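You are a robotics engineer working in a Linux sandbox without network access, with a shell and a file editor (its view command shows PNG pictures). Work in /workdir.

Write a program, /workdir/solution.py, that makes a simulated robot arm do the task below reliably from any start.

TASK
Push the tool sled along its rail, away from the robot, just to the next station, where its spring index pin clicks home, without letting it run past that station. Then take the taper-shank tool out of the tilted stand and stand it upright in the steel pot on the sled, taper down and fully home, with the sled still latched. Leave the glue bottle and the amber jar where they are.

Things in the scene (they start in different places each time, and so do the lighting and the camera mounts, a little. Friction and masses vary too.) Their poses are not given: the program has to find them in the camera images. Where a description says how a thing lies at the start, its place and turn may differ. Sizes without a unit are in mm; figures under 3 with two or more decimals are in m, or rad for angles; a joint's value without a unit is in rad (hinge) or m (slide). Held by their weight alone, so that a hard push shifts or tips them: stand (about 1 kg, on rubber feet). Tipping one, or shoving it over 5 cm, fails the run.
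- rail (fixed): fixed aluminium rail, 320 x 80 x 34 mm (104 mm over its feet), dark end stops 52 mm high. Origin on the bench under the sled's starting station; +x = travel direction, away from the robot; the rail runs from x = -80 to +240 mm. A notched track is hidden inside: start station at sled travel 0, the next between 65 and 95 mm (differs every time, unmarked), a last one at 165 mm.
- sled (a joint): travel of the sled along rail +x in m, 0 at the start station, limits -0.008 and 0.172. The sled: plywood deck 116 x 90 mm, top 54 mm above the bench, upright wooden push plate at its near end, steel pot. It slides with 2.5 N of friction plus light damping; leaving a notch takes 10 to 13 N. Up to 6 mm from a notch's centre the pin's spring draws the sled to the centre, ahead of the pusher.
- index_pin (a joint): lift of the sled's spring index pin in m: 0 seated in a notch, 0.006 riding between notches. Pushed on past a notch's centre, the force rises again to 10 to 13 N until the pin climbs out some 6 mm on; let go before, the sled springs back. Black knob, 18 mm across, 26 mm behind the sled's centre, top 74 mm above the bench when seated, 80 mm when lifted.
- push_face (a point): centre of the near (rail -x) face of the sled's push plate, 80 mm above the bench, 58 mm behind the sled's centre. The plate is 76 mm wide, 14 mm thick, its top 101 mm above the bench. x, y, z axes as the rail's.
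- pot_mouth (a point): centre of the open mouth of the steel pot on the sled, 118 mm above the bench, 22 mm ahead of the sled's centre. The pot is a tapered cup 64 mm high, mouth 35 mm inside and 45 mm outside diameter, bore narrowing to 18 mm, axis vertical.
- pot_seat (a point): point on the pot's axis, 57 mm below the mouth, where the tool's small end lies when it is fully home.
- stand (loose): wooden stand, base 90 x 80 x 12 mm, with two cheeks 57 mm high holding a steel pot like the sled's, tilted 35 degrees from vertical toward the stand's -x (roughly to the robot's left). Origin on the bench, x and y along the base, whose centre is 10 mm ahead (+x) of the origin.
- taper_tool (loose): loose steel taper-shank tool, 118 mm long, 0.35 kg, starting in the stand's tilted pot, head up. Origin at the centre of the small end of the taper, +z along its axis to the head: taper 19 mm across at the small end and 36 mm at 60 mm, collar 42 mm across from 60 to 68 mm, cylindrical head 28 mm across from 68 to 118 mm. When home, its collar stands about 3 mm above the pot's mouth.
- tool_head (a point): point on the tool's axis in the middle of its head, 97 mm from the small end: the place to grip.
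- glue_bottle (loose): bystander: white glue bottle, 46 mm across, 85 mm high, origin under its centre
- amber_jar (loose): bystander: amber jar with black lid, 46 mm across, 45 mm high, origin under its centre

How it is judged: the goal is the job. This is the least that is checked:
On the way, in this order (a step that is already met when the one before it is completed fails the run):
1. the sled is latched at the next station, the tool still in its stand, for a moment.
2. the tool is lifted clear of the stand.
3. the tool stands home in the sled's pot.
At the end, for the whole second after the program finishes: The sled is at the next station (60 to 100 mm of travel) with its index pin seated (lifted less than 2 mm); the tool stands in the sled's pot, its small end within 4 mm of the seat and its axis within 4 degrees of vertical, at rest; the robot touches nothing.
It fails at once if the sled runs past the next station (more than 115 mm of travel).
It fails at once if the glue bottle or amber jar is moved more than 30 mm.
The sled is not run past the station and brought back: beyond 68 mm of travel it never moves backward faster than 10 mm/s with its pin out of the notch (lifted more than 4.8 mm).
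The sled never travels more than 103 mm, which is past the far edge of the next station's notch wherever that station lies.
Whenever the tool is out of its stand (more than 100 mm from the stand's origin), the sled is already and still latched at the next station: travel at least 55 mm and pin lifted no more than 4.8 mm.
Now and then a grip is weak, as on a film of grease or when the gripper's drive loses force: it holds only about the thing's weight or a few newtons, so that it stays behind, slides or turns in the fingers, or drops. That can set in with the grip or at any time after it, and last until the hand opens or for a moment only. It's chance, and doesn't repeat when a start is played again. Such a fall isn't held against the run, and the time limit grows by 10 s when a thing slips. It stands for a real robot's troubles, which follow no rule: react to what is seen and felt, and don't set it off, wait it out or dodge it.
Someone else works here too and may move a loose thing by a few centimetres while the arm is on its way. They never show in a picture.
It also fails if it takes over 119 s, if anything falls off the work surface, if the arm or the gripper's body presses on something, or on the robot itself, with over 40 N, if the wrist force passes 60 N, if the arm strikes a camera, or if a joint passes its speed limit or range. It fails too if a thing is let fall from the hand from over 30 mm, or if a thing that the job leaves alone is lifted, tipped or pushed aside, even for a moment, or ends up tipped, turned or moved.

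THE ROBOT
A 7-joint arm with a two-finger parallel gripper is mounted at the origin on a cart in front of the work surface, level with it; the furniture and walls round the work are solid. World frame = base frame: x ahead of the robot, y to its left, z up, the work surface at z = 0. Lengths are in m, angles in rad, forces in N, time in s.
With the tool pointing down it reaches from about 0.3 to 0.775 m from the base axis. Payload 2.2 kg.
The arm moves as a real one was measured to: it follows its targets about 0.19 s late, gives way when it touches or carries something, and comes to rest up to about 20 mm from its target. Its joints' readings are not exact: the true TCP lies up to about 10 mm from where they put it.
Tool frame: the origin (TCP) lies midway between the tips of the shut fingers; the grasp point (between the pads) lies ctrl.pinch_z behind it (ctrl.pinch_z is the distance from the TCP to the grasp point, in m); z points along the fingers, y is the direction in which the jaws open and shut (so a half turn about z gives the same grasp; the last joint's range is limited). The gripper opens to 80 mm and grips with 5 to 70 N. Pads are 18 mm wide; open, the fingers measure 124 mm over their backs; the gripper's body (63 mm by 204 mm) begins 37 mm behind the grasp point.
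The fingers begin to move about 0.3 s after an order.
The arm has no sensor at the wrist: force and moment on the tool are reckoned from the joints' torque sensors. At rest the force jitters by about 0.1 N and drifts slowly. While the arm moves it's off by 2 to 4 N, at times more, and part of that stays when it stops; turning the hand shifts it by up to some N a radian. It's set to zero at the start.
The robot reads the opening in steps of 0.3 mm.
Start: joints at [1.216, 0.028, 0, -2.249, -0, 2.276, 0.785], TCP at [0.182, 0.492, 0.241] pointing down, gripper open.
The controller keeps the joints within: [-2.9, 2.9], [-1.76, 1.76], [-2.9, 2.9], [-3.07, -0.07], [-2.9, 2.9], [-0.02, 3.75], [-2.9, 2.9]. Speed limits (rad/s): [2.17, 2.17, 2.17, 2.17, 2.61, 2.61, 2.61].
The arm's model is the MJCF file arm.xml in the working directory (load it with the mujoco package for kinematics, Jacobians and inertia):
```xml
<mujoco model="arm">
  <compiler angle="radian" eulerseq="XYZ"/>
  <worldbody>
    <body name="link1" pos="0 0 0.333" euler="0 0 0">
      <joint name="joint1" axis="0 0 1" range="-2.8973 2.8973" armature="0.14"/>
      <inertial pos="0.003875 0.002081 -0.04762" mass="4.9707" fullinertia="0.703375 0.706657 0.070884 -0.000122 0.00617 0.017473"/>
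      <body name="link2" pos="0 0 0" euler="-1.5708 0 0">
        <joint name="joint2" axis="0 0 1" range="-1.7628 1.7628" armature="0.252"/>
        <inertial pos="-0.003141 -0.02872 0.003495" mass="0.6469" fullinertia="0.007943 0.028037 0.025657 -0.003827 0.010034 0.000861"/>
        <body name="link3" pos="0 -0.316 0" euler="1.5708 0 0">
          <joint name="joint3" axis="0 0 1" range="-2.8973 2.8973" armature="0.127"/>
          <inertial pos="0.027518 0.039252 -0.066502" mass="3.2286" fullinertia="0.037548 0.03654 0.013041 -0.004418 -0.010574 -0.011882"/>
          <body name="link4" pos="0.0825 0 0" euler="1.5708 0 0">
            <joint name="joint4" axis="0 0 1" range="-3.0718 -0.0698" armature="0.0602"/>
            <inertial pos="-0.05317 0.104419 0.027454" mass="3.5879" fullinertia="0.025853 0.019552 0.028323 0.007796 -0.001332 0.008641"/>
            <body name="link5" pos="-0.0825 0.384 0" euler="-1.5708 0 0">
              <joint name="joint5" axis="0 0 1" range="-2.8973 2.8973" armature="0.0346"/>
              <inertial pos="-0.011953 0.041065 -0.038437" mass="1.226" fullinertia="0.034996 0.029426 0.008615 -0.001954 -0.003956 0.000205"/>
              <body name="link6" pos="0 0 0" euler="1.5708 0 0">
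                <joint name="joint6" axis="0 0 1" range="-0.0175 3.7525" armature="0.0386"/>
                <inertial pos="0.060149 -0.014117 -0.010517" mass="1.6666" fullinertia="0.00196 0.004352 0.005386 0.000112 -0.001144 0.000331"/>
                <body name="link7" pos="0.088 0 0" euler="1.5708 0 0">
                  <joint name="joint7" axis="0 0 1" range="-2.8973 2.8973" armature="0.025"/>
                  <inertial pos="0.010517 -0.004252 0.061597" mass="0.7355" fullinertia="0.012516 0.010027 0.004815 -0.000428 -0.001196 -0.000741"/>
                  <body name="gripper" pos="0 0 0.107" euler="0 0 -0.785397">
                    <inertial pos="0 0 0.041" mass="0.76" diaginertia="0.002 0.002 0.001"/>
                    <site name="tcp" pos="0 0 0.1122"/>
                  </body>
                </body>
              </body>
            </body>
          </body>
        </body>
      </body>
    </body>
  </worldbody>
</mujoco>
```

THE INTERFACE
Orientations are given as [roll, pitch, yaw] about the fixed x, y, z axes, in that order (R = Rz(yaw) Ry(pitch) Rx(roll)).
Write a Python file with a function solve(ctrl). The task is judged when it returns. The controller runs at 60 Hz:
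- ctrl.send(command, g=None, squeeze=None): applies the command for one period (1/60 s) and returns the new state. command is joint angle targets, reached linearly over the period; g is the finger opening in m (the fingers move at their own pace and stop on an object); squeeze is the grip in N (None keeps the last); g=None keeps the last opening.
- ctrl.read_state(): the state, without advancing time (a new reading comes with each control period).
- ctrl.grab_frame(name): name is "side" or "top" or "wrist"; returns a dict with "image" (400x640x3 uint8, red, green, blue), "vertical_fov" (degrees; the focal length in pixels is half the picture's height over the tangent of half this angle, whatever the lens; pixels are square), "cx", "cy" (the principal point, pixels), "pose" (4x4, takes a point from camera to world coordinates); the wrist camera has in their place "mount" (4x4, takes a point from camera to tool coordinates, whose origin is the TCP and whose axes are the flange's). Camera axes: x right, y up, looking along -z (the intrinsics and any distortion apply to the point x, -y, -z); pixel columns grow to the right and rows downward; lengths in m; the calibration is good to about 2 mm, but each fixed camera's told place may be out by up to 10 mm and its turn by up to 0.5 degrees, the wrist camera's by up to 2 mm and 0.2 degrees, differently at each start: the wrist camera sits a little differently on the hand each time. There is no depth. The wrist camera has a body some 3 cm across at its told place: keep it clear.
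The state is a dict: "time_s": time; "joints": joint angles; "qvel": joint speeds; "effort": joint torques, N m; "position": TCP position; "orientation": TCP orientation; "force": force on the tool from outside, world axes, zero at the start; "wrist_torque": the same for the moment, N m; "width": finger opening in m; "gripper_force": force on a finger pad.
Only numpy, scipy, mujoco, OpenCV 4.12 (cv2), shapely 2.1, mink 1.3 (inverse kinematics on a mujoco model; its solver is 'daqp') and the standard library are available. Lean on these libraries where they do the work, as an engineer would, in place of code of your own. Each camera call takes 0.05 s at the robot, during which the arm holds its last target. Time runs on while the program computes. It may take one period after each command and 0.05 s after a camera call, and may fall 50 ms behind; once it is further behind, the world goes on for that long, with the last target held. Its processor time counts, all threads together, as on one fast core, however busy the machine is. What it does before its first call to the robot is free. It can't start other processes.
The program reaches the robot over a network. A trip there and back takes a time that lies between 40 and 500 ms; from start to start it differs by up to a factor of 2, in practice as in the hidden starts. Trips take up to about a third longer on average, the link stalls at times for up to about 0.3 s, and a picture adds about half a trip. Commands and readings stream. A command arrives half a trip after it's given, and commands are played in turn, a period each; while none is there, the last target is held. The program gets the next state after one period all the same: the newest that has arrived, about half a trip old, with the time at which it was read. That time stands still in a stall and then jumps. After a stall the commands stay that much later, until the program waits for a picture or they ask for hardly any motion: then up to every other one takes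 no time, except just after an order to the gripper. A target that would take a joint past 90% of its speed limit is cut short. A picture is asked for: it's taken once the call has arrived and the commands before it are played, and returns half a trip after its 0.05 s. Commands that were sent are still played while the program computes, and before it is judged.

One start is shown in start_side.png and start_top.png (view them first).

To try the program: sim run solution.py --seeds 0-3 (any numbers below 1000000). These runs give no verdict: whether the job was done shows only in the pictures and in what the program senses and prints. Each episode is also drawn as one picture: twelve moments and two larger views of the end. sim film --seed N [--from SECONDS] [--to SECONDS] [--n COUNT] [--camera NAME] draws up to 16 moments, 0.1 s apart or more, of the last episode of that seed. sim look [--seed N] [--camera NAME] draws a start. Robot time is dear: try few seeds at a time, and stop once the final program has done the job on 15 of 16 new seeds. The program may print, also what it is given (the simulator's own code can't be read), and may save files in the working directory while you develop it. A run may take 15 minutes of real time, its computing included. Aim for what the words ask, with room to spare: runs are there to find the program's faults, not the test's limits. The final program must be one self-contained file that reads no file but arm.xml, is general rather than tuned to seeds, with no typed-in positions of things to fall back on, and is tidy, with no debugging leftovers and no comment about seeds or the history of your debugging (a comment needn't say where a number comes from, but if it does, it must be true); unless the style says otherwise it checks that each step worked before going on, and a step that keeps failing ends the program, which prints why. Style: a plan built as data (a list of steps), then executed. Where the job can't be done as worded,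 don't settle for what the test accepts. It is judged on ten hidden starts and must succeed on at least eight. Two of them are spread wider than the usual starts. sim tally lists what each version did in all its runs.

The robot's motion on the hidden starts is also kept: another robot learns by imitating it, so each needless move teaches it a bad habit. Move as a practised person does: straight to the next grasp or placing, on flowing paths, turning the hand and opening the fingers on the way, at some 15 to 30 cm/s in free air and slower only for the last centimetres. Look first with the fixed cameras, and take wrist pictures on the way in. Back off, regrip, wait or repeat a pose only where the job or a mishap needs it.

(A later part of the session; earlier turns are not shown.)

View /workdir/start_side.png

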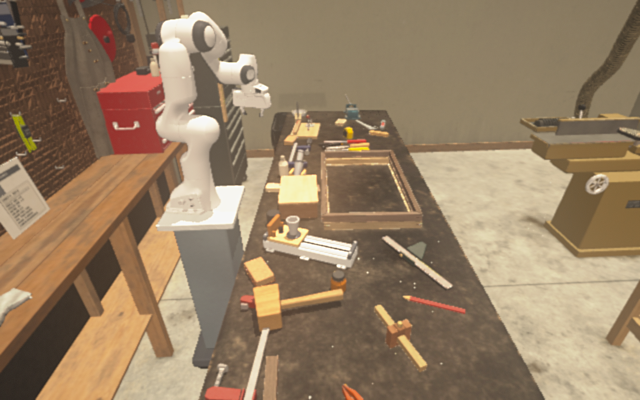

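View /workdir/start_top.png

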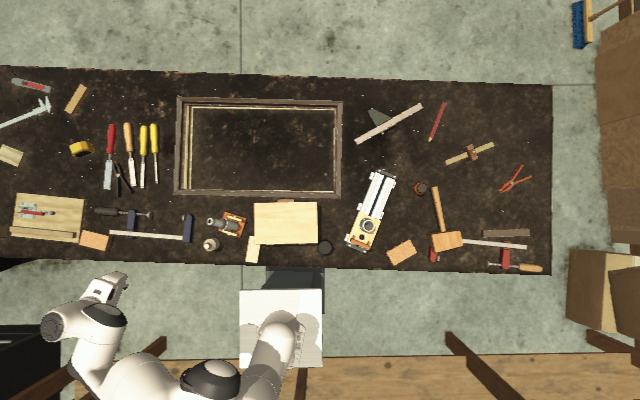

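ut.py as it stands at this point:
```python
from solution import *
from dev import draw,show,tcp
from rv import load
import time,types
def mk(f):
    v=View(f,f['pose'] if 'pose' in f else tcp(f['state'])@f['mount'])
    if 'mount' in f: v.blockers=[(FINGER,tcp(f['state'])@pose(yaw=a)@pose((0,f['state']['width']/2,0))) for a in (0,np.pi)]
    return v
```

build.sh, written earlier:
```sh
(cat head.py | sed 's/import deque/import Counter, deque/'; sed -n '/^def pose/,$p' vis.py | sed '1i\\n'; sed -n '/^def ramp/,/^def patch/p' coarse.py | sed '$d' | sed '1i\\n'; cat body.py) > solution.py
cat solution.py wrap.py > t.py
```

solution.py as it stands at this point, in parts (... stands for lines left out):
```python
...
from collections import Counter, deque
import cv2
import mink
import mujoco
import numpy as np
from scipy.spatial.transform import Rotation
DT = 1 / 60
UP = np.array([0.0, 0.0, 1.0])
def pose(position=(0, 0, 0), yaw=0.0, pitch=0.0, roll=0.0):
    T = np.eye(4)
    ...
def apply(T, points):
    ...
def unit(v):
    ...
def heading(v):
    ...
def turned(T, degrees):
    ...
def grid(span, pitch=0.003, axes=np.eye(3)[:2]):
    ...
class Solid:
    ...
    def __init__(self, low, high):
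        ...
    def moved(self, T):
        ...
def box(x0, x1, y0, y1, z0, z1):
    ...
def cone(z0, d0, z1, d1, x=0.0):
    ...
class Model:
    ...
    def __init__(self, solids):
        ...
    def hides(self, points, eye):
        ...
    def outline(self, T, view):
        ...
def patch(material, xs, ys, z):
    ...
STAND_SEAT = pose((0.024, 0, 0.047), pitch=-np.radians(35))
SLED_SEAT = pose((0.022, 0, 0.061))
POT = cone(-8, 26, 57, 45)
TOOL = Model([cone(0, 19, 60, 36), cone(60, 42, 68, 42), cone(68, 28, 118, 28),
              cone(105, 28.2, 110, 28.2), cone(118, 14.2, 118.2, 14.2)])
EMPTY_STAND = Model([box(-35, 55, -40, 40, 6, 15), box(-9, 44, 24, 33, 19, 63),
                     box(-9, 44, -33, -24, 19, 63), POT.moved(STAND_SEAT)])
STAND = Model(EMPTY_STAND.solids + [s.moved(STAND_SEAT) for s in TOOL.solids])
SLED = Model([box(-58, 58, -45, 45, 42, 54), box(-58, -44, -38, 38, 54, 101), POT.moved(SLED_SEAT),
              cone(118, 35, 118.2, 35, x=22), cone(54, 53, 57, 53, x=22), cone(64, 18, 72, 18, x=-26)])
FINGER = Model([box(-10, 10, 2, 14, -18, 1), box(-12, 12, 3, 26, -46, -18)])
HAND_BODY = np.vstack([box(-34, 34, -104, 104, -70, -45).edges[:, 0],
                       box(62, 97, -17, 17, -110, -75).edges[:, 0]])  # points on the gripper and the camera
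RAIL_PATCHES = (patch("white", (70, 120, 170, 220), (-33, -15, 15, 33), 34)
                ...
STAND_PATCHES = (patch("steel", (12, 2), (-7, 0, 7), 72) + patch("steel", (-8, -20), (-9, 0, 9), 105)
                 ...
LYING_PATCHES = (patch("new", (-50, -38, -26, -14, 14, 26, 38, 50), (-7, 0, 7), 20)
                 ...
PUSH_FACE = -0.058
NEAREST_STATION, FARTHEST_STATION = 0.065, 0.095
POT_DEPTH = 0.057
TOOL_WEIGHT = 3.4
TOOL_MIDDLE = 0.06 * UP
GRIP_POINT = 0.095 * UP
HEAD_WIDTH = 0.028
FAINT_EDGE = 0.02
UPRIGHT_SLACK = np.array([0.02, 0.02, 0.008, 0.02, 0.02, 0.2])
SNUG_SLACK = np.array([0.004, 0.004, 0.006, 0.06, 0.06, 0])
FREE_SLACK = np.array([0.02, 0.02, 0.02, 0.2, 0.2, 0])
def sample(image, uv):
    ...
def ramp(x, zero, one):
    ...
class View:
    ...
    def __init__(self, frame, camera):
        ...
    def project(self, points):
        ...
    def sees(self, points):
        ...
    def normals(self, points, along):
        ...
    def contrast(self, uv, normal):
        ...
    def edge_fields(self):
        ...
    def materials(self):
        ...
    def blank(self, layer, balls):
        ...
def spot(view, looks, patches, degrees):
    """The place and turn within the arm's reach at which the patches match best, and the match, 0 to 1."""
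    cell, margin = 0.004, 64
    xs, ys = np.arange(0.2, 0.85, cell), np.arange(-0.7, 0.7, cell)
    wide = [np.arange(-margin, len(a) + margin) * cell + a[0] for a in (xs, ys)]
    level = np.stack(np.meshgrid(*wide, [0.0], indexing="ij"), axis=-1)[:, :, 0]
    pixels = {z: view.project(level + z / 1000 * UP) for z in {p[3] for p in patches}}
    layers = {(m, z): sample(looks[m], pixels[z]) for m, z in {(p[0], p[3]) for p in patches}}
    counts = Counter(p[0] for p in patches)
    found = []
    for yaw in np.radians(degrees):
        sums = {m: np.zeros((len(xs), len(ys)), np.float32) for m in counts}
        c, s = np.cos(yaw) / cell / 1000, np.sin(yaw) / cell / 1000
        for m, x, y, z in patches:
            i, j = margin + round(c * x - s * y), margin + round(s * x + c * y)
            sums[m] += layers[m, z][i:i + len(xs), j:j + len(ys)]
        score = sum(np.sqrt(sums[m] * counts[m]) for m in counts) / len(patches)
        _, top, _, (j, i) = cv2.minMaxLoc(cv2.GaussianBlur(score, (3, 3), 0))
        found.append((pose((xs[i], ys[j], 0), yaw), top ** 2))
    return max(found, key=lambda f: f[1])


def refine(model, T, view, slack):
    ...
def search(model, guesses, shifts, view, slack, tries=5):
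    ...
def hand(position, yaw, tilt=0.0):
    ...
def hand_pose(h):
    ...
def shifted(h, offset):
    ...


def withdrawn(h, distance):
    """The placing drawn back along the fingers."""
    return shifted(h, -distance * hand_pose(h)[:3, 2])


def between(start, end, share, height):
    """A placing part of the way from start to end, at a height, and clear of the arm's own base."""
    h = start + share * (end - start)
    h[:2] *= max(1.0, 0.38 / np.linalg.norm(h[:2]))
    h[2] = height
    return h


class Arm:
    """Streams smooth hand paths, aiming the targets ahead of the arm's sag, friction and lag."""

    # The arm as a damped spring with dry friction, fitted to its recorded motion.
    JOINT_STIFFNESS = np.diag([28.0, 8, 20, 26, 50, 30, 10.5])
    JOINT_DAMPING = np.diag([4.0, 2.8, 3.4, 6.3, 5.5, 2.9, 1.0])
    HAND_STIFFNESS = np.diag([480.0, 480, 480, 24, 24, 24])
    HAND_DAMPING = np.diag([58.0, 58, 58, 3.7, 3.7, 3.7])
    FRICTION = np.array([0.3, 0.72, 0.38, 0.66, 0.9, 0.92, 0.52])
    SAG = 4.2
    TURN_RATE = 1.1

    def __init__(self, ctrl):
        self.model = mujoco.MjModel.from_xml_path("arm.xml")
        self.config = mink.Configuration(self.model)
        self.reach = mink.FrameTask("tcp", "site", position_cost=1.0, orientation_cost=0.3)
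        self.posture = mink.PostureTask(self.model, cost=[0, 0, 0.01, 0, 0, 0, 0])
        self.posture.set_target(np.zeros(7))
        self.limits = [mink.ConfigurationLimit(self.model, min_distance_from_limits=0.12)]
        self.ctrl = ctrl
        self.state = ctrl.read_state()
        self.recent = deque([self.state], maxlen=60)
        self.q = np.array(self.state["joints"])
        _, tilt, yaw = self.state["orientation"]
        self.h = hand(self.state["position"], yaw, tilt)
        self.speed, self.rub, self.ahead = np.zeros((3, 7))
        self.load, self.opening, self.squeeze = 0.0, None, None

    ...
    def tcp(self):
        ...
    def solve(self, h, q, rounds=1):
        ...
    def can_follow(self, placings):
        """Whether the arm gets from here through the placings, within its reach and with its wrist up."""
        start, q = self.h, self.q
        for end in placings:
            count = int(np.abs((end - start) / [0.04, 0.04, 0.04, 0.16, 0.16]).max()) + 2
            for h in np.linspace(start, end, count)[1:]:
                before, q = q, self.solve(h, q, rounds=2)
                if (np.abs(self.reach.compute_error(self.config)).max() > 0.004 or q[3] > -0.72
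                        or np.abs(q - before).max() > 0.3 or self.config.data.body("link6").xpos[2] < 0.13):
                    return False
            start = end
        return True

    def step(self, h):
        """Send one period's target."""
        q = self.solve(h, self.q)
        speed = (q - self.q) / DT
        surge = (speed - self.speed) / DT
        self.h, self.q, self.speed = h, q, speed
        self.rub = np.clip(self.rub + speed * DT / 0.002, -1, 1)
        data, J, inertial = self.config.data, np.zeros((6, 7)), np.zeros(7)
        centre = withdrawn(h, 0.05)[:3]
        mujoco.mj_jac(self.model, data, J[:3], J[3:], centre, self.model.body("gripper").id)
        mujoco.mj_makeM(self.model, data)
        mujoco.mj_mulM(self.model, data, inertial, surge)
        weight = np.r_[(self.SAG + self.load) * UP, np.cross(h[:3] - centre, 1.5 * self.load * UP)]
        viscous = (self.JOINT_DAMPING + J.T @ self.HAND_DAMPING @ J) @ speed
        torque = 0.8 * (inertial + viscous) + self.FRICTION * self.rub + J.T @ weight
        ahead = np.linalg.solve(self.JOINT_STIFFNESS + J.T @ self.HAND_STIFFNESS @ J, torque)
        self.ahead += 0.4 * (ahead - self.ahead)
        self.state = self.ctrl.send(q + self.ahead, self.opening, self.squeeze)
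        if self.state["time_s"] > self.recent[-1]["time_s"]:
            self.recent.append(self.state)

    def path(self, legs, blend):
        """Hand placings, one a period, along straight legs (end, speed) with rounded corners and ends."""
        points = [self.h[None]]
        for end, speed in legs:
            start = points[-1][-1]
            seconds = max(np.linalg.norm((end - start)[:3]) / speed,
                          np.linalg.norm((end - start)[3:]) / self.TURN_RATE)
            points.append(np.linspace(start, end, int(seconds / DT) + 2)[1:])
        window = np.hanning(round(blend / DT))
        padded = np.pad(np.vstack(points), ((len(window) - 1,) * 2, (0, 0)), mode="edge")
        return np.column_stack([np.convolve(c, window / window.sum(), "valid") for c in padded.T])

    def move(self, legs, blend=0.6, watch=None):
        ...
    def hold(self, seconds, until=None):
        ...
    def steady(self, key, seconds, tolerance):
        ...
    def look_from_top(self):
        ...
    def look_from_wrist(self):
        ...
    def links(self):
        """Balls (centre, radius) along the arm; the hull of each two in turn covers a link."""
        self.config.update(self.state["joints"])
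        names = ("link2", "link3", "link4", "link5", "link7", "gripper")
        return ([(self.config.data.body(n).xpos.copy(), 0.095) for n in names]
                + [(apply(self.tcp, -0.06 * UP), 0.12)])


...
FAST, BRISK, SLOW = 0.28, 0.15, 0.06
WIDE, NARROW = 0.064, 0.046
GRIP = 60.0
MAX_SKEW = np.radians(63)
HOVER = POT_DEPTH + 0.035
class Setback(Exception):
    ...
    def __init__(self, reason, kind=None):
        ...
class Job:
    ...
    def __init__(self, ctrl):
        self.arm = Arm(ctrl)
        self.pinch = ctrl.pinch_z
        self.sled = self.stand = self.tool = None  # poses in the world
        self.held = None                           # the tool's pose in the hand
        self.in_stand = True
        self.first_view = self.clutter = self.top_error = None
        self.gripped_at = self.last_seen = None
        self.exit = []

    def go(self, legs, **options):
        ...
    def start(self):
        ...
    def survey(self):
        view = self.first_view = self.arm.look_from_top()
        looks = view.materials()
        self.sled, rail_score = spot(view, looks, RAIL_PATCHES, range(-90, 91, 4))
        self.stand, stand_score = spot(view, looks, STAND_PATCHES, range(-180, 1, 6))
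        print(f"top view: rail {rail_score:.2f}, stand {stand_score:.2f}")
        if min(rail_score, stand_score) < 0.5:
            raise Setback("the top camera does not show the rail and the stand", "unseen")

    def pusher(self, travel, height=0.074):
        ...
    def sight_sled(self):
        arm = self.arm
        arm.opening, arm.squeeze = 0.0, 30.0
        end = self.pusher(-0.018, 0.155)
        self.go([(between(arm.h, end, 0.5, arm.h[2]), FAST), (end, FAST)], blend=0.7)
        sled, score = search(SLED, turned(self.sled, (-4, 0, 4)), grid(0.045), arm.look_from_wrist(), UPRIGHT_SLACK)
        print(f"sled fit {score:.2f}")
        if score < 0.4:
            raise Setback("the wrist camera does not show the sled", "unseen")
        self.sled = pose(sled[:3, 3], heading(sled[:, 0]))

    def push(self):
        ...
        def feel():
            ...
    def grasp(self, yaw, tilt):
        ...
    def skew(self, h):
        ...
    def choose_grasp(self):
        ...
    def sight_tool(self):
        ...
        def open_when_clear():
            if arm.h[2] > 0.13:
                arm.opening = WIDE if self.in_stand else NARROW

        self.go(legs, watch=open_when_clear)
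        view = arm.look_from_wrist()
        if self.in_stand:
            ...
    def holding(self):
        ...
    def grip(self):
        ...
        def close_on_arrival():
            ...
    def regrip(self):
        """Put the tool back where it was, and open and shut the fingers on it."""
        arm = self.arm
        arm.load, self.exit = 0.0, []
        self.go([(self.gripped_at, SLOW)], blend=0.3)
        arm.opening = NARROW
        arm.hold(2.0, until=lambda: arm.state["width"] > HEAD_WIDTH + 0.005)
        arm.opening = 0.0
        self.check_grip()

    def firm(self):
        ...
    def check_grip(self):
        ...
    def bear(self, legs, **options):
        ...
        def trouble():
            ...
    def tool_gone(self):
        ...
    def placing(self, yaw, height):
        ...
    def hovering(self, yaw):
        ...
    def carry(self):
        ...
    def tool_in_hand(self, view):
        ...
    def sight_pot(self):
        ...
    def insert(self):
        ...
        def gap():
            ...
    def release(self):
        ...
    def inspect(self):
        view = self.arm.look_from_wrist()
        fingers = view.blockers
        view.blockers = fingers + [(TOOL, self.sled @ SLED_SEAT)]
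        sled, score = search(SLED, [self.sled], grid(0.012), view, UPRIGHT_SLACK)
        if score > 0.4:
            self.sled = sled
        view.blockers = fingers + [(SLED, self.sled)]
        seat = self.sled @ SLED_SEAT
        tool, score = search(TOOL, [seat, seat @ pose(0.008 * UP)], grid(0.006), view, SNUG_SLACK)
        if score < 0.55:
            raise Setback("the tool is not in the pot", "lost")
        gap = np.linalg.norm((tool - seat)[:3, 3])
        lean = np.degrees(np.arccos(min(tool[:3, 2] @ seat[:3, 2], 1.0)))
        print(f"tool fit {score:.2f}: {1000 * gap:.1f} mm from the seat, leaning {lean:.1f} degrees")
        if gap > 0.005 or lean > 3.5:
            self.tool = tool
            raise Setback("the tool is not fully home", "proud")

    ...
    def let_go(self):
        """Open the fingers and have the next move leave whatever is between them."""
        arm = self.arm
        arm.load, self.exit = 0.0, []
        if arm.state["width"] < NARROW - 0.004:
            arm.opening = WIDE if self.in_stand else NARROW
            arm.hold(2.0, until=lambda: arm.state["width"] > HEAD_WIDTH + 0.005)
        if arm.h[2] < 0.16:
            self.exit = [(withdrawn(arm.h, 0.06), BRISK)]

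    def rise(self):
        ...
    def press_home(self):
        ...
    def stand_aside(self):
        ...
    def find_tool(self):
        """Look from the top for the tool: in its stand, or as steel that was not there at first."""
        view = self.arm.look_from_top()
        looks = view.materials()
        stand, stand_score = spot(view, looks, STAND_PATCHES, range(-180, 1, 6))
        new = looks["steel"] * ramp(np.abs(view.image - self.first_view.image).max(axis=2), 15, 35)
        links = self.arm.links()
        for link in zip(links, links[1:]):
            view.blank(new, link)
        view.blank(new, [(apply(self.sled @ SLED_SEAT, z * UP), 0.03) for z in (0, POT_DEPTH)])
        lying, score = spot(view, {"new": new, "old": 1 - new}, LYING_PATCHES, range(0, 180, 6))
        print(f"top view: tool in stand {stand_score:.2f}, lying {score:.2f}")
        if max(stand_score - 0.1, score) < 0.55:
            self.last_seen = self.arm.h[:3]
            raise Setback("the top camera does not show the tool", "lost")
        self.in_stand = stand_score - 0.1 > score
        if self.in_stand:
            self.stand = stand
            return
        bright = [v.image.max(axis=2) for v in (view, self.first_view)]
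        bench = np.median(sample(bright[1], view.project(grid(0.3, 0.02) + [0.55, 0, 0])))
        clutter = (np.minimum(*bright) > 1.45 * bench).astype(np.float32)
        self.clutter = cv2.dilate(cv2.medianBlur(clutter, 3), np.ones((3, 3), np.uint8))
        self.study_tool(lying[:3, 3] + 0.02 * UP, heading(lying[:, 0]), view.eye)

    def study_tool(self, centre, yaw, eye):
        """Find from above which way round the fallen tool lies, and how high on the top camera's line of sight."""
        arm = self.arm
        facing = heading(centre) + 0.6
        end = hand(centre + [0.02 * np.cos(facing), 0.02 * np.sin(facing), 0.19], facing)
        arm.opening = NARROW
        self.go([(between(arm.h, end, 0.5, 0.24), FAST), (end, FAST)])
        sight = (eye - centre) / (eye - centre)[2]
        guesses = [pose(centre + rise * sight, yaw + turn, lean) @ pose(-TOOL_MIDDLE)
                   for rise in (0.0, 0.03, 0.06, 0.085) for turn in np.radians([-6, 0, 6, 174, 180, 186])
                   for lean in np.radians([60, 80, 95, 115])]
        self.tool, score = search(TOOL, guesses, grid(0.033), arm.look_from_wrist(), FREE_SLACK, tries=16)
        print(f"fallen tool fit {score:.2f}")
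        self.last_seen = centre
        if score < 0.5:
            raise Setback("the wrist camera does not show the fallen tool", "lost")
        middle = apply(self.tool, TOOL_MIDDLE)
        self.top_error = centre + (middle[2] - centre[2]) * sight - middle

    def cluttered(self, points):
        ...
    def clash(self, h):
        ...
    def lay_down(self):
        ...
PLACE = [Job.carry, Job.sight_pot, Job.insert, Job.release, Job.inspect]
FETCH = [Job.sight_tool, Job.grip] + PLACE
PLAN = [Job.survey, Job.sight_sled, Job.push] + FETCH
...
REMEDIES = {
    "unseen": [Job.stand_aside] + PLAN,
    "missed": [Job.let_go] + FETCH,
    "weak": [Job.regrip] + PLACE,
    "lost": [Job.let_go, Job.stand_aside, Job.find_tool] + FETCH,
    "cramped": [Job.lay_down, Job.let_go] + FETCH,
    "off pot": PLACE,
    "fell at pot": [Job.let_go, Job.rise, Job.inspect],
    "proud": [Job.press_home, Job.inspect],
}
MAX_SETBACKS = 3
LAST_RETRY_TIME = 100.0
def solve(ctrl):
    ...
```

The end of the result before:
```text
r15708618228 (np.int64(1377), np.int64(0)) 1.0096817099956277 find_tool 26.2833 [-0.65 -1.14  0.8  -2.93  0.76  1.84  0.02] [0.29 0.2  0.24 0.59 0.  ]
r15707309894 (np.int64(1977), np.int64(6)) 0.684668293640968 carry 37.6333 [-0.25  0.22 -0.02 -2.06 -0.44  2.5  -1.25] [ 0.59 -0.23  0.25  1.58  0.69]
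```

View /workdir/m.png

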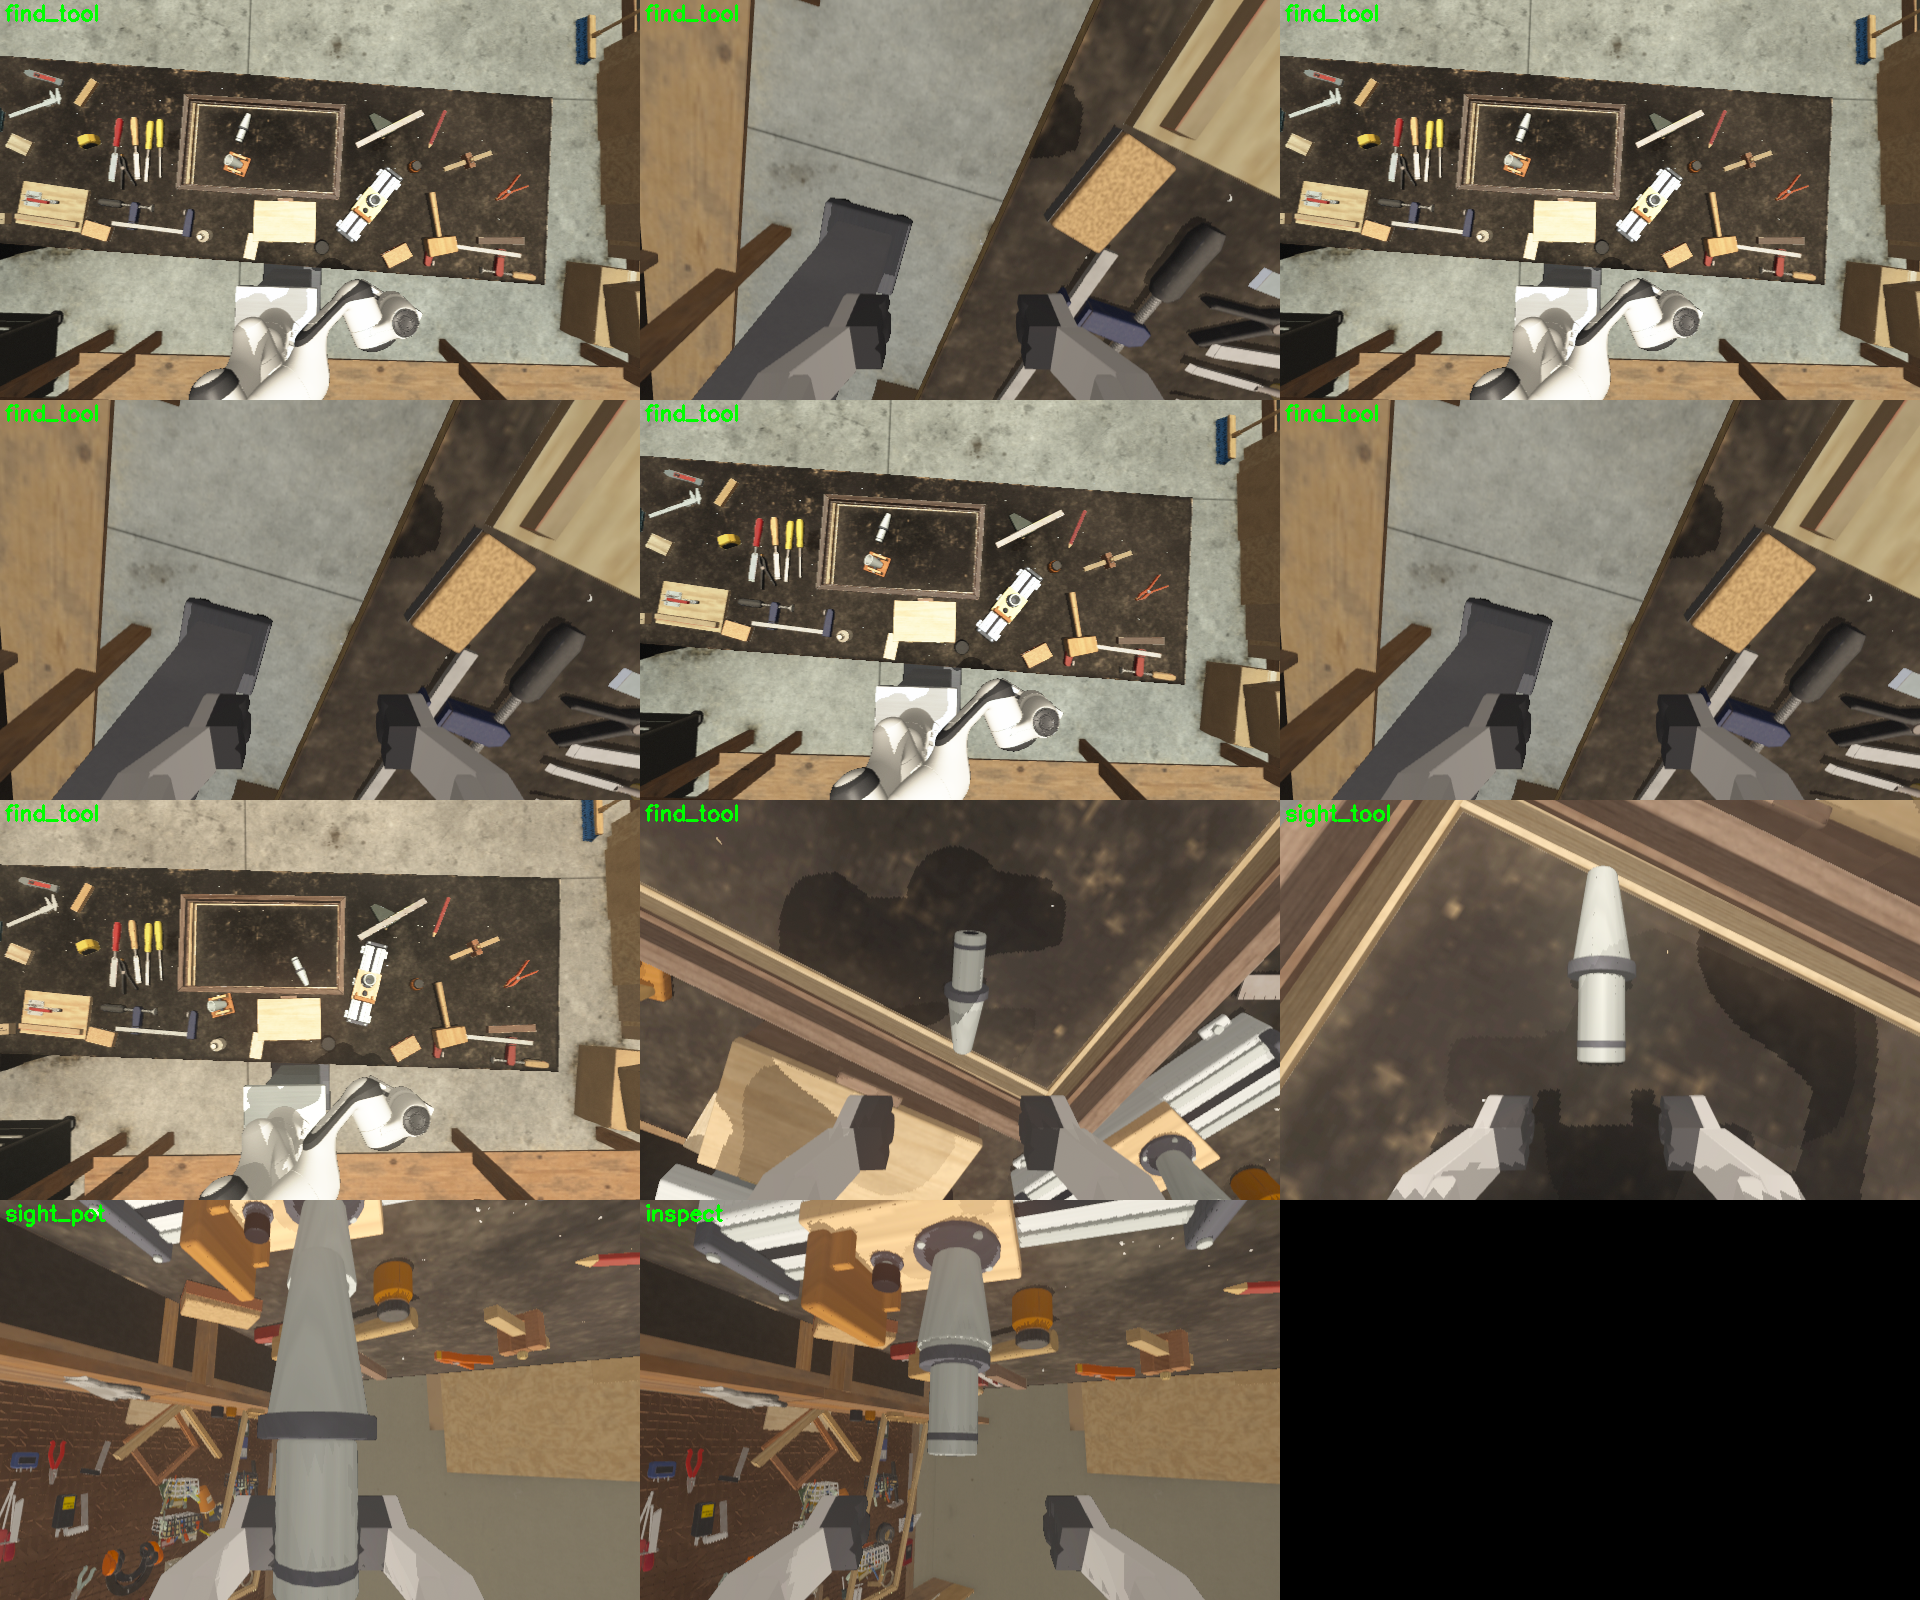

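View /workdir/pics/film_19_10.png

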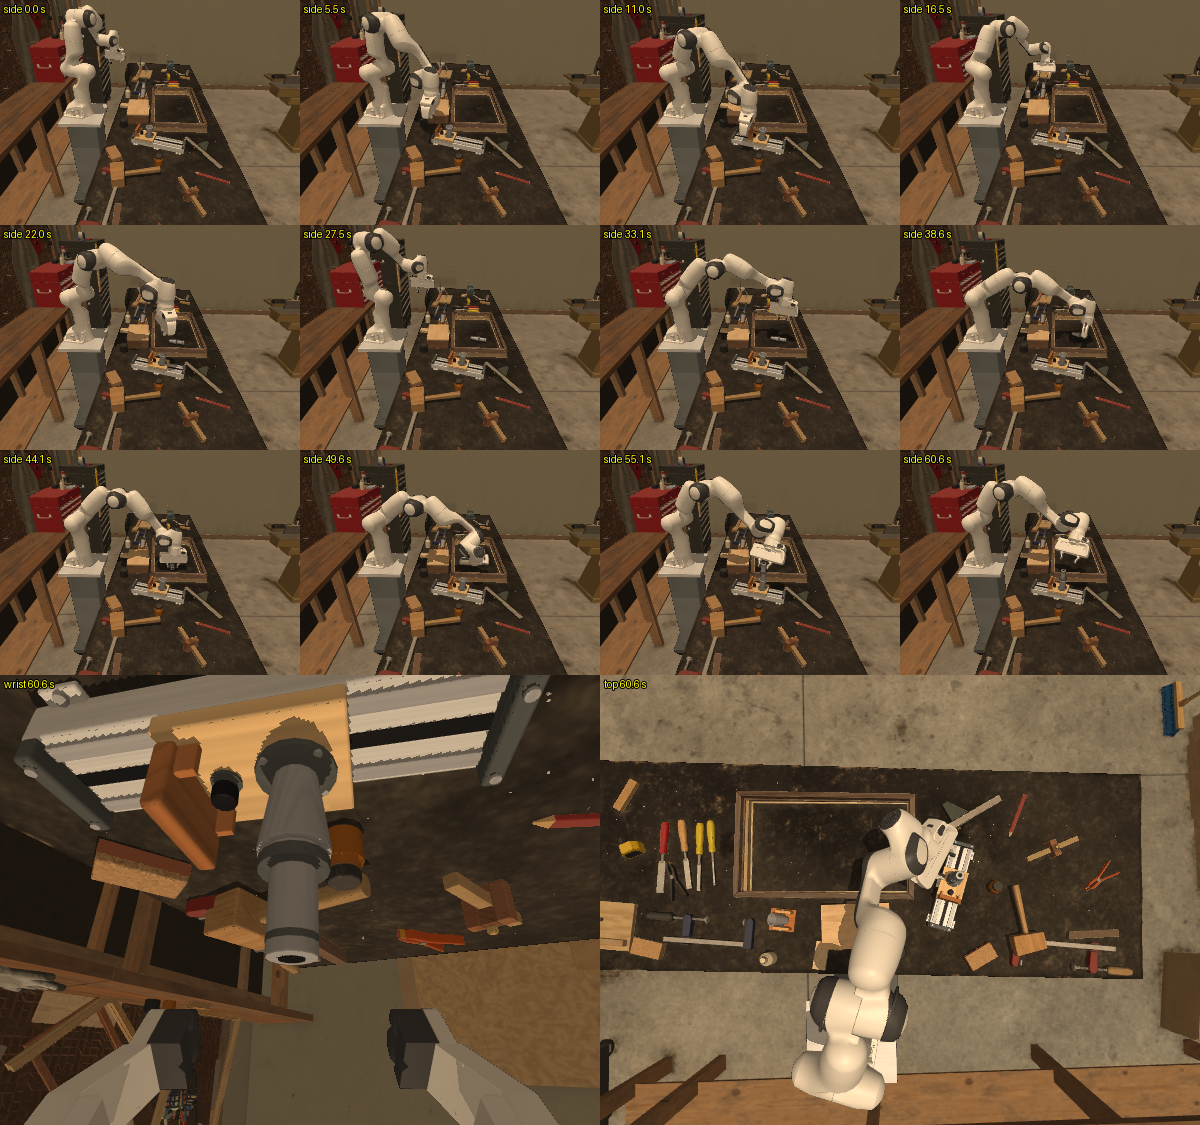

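```bash
cd /workdir; python - <<'E'
s=open('solution.py').read()
a=s.index("def between(");b=s.index("class Arm:")
s=s[:a]+'''def between(start, end, share, height):
    """A placing part of the way from start to end, at the given height."""
    h = start + share * (end - start)
    h[2] = height
    return h


def skirting(start, end):
    """Placings that lead from start to end: straight, unless that cuts too near the arm's own base."""
    middle = (start + end) / 2
    radius = np.linalg.norm(middle[:2])
    least = min(0.39, np.linalg.norm(start[:2]), np.linalg.norm(end[:2]))
    if radius > least - 0.01:
        return [end]
    middle[:2] *= least / radius
    return skirting(start, middle) + skirting(middle, end)


'''+s[b:]
s=s.replace('''        for end, speed in legs:
            start = points[-1][-1]
            seconds = max(np.linalg.norm((end - start)[:3]) / speed,
                          np.linalg.norm((end - start)[3:]) / self.TURN_RATE)
            points.append(np.linspace(start, end, int(seconds / DT) + 2)[1:])
''','''        for goal, speed in legs:
            for end in skirting(points[-1][-1], goal):
                start = points[-1][-1]
                seconds = max(np.linalg.norm((end - start)[:3]) / speed,
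                              np.linalg.norm((end - start)[3:]) / self.TURN_RATE)
                points.append(np.linspace(start, end, int(seconds / DT) + 2)[1:])
''')
s=s.replace('''        for end in placings:
            count''','''        for end in (h for a, b in zip([start] + placings, placings) for h in skirting(a, b)):
            count''')
s=s.replace('''        q = self.solve(h, self.q)
        speed = (q - self.q) / DT
''','''        speed = (self.solve(h, self.q) - self.q) / DT
        speed /= max(1.0, np.abs(speed / self.TOP_SPEED).max())
        q = self.q + speed * DT
''').replace("    TURN_RATE = 1.1\n","    TURN_RATE = 1.1\n    TOP_SPEED = np.array([1.3, 1.3, 1.3, 1.3, 1.7, 1.7, 1.7])\n").replace("limits=0.12","limits=0.06")
s=s.replace("        self.ahead += 0.4 * (ahead - self.ahead)","        self.ahead += np.clip(0.4 * (ahead - self.ahead), -0.012, 0.012)")
s=s.replace("self.go([(between(arm.h, end, 0.5, arm.h[2]), FAST), (end, FAST)], blend=0.7)","""via = between(arm.h, end, 0.5, arm.h[2])
        via[:2] *= max(1.0, 0.39 / np.linalg.norm(via[:2]))
        self.go([(via, FAST), (end, FAST)], blend=0.7)""")
s=s.replace('''def between(start, end, share, height):
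    """A placing part of the way from start to end, at the given height."""
    h = start + share * (end - start)
''','''def between(start, end, share, height):
    """A placing part of the way from start to end, at the given height and not too near the arm's base."""
    h = start + share * (end - start)
    h[:2] *= max(1.0, NEAREST_REACH / np.linalg.norm(h[:2]))
''').replace("""via = between(arm.h, end, 0.5, arm.h[2])
        via[:2] *= max(1.0, 0.39 / np.linalg.norm(via[:2]))
        self.go([(via, FAST), (end, FAST)], blend=0.7)""","self.go([(between(arm.h, end, 0.5, arm.h[2]), FAST), (end, FAST)], blend=0.7)").replace("least = min(0.39,","least = min(NEAREST_REACH,").replace("moving\n\ndef hand(","moving\n\nNEAREST_REACH = 0.39\n\n\ndef hand(")
# top-view search
s=s.replace('''        view = self.first_view = self.arm.look_from_top()
''','''        view = self.first_view = self.arm.look_from_top()
        self.first_links = self.arm.links()
''').replace("self.first_view = self.clutter","self.first_view = self.first_links = self.clutter")
s=s.replace('''        """Balls (centre, radius) along the arm; the hull of each two in turn covers a link."""''','''        """Pairs of balls (centre, radius) whose hulls cover the arm."""''').replace('''        return ([(self.config.data.body(n).xpos.copy(), 0.095) for n in names]
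                + [(apply(self.tcp, -0.06 * UP), 0.12)])''','''        balls = [(self.config.data.body(n).xpos.copy(), 0.095) for n in names] + [(apply(self.tcp, -0.06 * UP), 0.12)]
        return list(zip(balls, balls[1:]))''')
a=s.index("        stand, stand_score = spot(view, looks, STAND_PATCHES, range(-180, 1, 6))\n        new");b=s.index("        bright = [v.image")
s=s[:a]+'''        changed = ramp(np.abs(view.image - self.first_view.image).max(axis=2), 15, 35)
        new = np.maximum(looks["steel"], looks["white"]) * changed
        # The arm, the moved sled and the rail that it has bared are changes too.
        for link in self.arm.links() + self.first_links:
            view.blank(new, link)
        view.blank(new, [(apply(self.sled @ SLED_SEAT, z * UP), 0.03) for z in (0, POT_DEPTH)])
        bared = np.ones_like(new)
        view.blank(bared, [(apply(self.sled, np.array([x, y, 0.04])), 0.008) for x in (-0.17, -0.05) for y in (-0.04, 0.04)])
        new *= 0.4 + 0.6 * bared
        lying, score = spot(view, {"new": new, "old": 1 - new}, LYING_PATCHES, range(0, 180, 6))
        stand, stand_score = spot(view, looks, STAND_PATCHES, range(-180, 1, 6))
        print(f"top view: tool in stand {stand_score:.2f}, lying {score:.2f}")
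        self.in_stand = stand_score > max(0.76, score)
        if self.in_stand:
            self.stand = stand
            return
        if score < 0.5:
            self.last_seen = self.arm.h[:3]
            raise Setback("the top camera does not show the tool", "lost")
'''+s[b:]
s=s.replace('''        facing = heading(centre) + 0.6
        end = hand(centre + [0.02 * np.cos(facing), 0.02 * np.sin(facing), 0.19], facing)
''','''        far = np.linalg.norm(centre[:2]) > 0.68
        end = withdrawn(hand(centre, heading(centre) + (0.0 if far else 0.6), -0.5 if far else 0.0), 0.2)
''').replace("""arm.opening = NARROW
        self.go([(between(arm.h, end, 0.5, 0.24)""","""arm.opening = NARROW
        self.go([(between(arm.h, end, 0.7, 0.24)""").replace("np.arange(0.2, 0.85, cell)","np.arange(0.2, 0.9, cell)")
s=s.replace("np.arccos(min(tool[:3, 2] @ seat[:3, 2], 1.0))","np.arccos(min(tool[2, 2], 1.0))")
open('solution.py','w').write(s)
E
cat > ft.py <<'E'
from ut import *
import sys
class C:
    pinch_z=.0088
    def read_state(s): return s.p['state']
    def grab_frame(s,n): return s.p
o=[]
for n in sys.argv[1:]:
    log,pics=load(n);c=C();c.p=pics[0];j=Job(c);j.survey()
    for p in pics[1:]:
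        if p['name']!='top': continue
        c.p=p;j.sled=p['know']['sled'];j.study_tool=lambda *a:print('  ->',a[0].round(3),round(np.degrees(a[1])));
        try: j.find_tool()
        except Setback as e: print(e)
        im=p['image'][...,::-1].copy();im[...,2]=np.maximum(im[...,2],255*j.clutter);o.append(im);break
cv2.imwrite('m.png',np.hstack(o))
a=j.arm
for r in (.3,.33,.36,.39):
  print(r,[a.solve(hand([r,0,z],0),np.array([0,0,0,-2.6,0,2.6,.8]),20)[3].round(2) for z in (.074,.155,.25)])
E
python ft.py r15708618228 r15707309894 r15719616372; sim film --seed 1 --from 1 --to 16 --n 16 --camera top
```

View /workdir/m.png

```text
top view: rail 0.89, stand 0.87
top view: tool in stand 0.70, lying 0.98
  -> [0.78  0.156 0.02 ] 162
top view: rail 0.85, stand 0.84
top view: tool in stand 0.67, lying 0.99
  -> [ 0.608 -0.064  0.02 ] 24
top view: rail 0.93, stand 0.88
top view: tool in stand 0.67, lying 0.98
  -> [ 0.72  -0.036  0.02 ] 162
0.3 [np.float64(-3.01), np.float64(-3.01), np.float64(-2.92)]
0.33 [np.float64(-2.94), np.float64(-2.94), np.float64(-2.84)]
0.36 [np.float64(-2.85), np.float64(-2.84), np.float64(-2.75)]
0.39 [np.float64(-2.75), np.float64(-2.75), np.float64(-2.67)]
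picture: /workdir/pics/part_1_1.png
```

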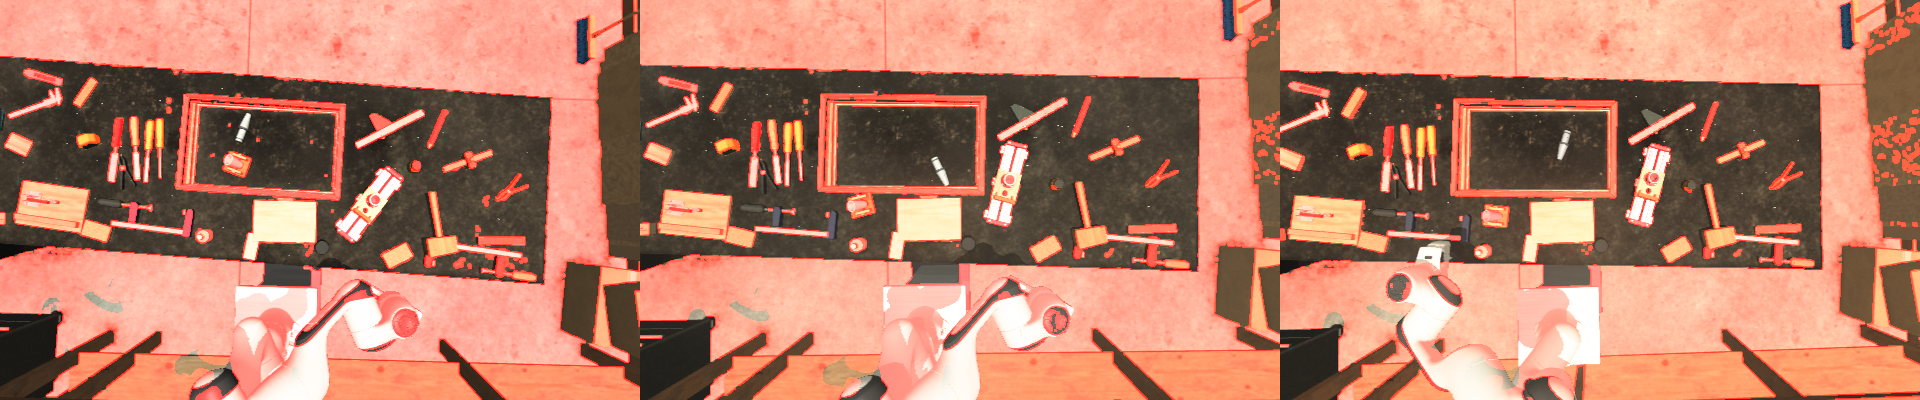

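View /workdir/pics/part_1_1.png

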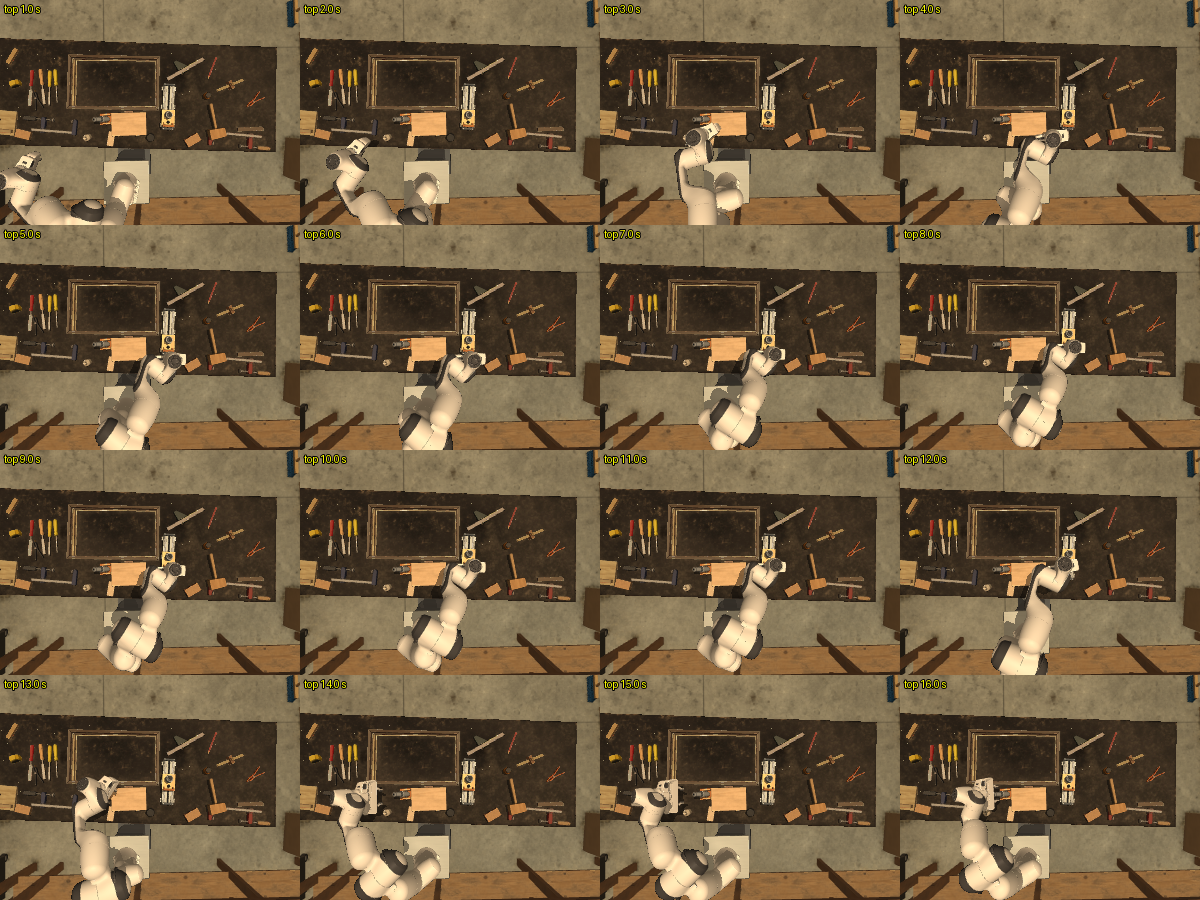

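```bash
cd /workdir; python - <<'E'
s=open('solution.py').read()
a=s.index("        bright = [v.image");b=s.index("        self.study_tool(lying")
s=s[:a]+'''        value = view.image.max(axis=2)
        bench = np.median(sample(value, view.project(grid(0.3, 0.02) + [0.55, 0, 0])))
        tint = np.ptp(view.image, axis=2) / (value + 1)
        clutter = cv2.medianBlur(np.float32((value > 1.45 * bench) | (tint > 0.6)), 5)
        for link in self.arm.links():
            view.blank(clutter, link)
        view.blank(clutter, [(apply(lying, np.array([x, 0, 0.02])), 0.026) for x in (-0.045, 0.045)])
        self.clutter = cv2.dilate(clutter, np.ones((3, 3), np.uint8))
'''+s[b:]
s=s.replace('''        if arm.state["width"] < NARROW - 0.004:
            arm.opening = WIDE if self.in_stand else NARROW
            arm.hold(2.0, until=lambda: arm.state["width"] > HEAD_WIDTH + 0.005)
''','''        arm.opening = WIDE if self.in_stand else NARROW
        width = arm.state["width"]
        if 0.015 < width < arm.opening - 0.004:
            arm.hold(1.5, until=lambda: abs(arm.state["width"] - width) > 0.005)
''')
open('solution.py','w').write(s)
E
python ft.py r15708618228 r15707309894 r15719616372 >/dev/null; sh build.sh x_drop.py; sim run t.py --seeds 12,14,15,16 | tee out.txt
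```

View /workdir/m.png

```text
seed 12: ran (73.42 s, 2.78 s of it while the program computed)
  peaks (forces smoothed over 0.04 s; joint_speed as a share of its limit): {'wrist_N': 19.07, 'joint_speed': 0.65}
  printed:
    top view: rail 0.89, stand 0.87
    sled fit 0.69
    latched at 75 mm
    stand fit 0.91, tool fit 0.87, 16 mm from where expected
      [16.9] grip err [1.5 1.2 0.5] held [-13.   -1.3  86.6] [ 0.12  0.   -0.99]
    DROP at 102
    carry: the tool slipped out of the fingers
    top view: tool in stand 0.70, lying 0.99
    fallen tool fit 0.88
      tool [ 0.651 -0.066  0.027] [ 0.998  0.066 -0.017]
    tool fit 0.90
      [33.5] grip err [-0.5  1.3  2.1] held [90.3 -0.4 19.5] [-0.96 -0.01 -0.28]
    grip: the tool lies too cramped for a grasp that can stand it up
    tool fit 0.43
    sight_tool: the tool is no longer where it was seen
    top view: tool in stand 0.70, lying 0.79
    fallen tool fit 0.51
      tool [ 0.484 -0.308  0.052] [-0.601 -0.797  0.059]
    tool fit 0.37
    sight_tool: the tool is no longer where it was seen
    top view: tool in stand 0.70, lying 0.79
    fallen tool fit 0.48
      tool [ 0.484 -0.308  0.052] [-0.601 -0.797  0.059]
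    find_tool: the wrist camera does not show the fallen tool
    giving up, because the wrist camera does not show the fallen tool
    data/r15920583435.pkl
seed 14: ran (67.77 s, 2.73 s of it while the program computed)
  peaks (forces smoothed over 0.04 s; joint_speed as a share of its limit): {'wrist_N': 18.42, 'joint_speed': 0.57}
  printed:
    top view: rail 0.90, stand 0.85
    sled fit 0.68
    latched at 87 mm
    stand fit 0.91, tool fit 0.93, 24 mm from where expected
      [19.6] grip err [-0.9  0.8  1.1] held [ 0.3  1.  87.3] [ 0.  0. -1.]
    DROP at 95
    carry: the tool slipped out of the fingers
    top view: tool in stand 0.66, lying 0.89
    fallen tool fit 0.83
      tool [ 0.57  -0.034  0.049] [ 0.813 -0.049 -0.581]
    tool fit 0.80
      [36.4] grip err [ 0.6 -0.9 -0.5] held [ 94.9   1.1 -22.2] [-0.99 -0.    0.14]
    grip: the tool lies too cramped for a grasp that can stand it up
    tool fit 0.16
    sight_tool: the tool is no longer where it was seen
    top view: tool in stand 0.67, lying 0.59
    fallen tool fit 0.46
      tool [ 0.371 -0.298  0.105] [-0.222 -0.97  -0.101]
    find_tool: the wrist camera does not show the fallen tool
    top view: tool in stand 0.67, lying 0.59
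    fallen tool fit 0.46
      tool [ 0.348 -0.295  0.02 ] [-0.17  -0.947  0.273]
    find_tool: the wrist camera does not show the fallen tool
    giving up, because the wrist camera does not show the fallen tool
    data/r15921286908.pkl
seed 15: ran (68.82 s, 2.73 s of it while the program computed)
  peaks (forces smoothed over 0.04 s; joint_speed as a share of its limit): {'wrist_N': 19.11, 'joint_speed': 0.66}
  printed:
    top view: rail 0.82, stand 0.88
    sled fit 0.69
    latched at 83 mm
    stand fit 0.93, tool fit 0.90, 15 mm from where expected
      [18.8] grip err [ 0.7 -0.5  1. ] held [ 1.1 -0.7 86.7] [ 0.  0. -1.]
    DROP at 90
    carry: the tool slipped out of the fingers
    top view: tool in stand 0.62, lying 0.99
    fallen tool fit 0.88
      tool [0.639 0.125 0.027] [-0.99   0.144 -0.008]
    tool fit 0.89
      [34.5] grip err [ 0.  -1.1  0.3] held [91.7 -0.8 15.3] [-0.97 -0.   -0.25]
    grip: the tool lies too cramped for a grasp that can stand it up
    tool fit 0.34
    sight_tool: the tool is no longer where it was seen
    top view: tool in stand 0.70, lying 0.58
    fallen tool fit 0.47
      tool [ 0.381 -0.255  0.079] [-0.409 -0.912  0.023]
    find_tool: the wrist camera does not show the fallen tool
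    top view: tool in stand 0.70, lying 0.58
    fallen tool fit 0.48
      tool [ 0.374 -0.298  0.106] [ 0.415  0.901 -0.125]
    find_tool: the wrist camera does not show the fallen tool
    giving up, because the wrist camera does not show the fallen tool
    data/r15921717700.pkl
seed 16: ran (31.05 s, 0.81 s of it while the program computed)
  peaks (forces smoothed over 0.04 s; joint_speed as a share of its limit): {'wrist_N': 18.4, 'joint_speed': 0.39}
  printed:
    top view: rail 0.92, stand 0.90
    sled fit 0.70
    latched at 86 mm
    stand fit 0.91, tool fit 0.93, 17 mm from where expected
      [17.8] grip err [ 0.4 -0.2  0.7] held [ 0.6 -0.4 86.6] [ 0.  0. -1.]
    DROP at 102
    carry: the grip went weak
    held tool fit 0.93, sled fit 0.87
      [24.8] sight_pot err [ 1.2 -1.8  1.8] held [ 1.8 -0.8 86.4] [ 0.  0. -1.]
    tool set down 5 mm above the seat
    tool fit 0.92: 1.6 mm from the seat, leaning 1.4 degrees
    done: the sled is latched and the tool is home
    data/r15892481974.pkl
seed 12 drawn, picture: /workdir/pics/film_23_12.png
seed 14 drawn, picture: /workdir/pics/film_23_14.png
seed 15 drawn, picture: /workdir/pics/film_23_15.png
seed 16 drawn, picture: /workdir/pics/film_23_16.png
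4 run
```

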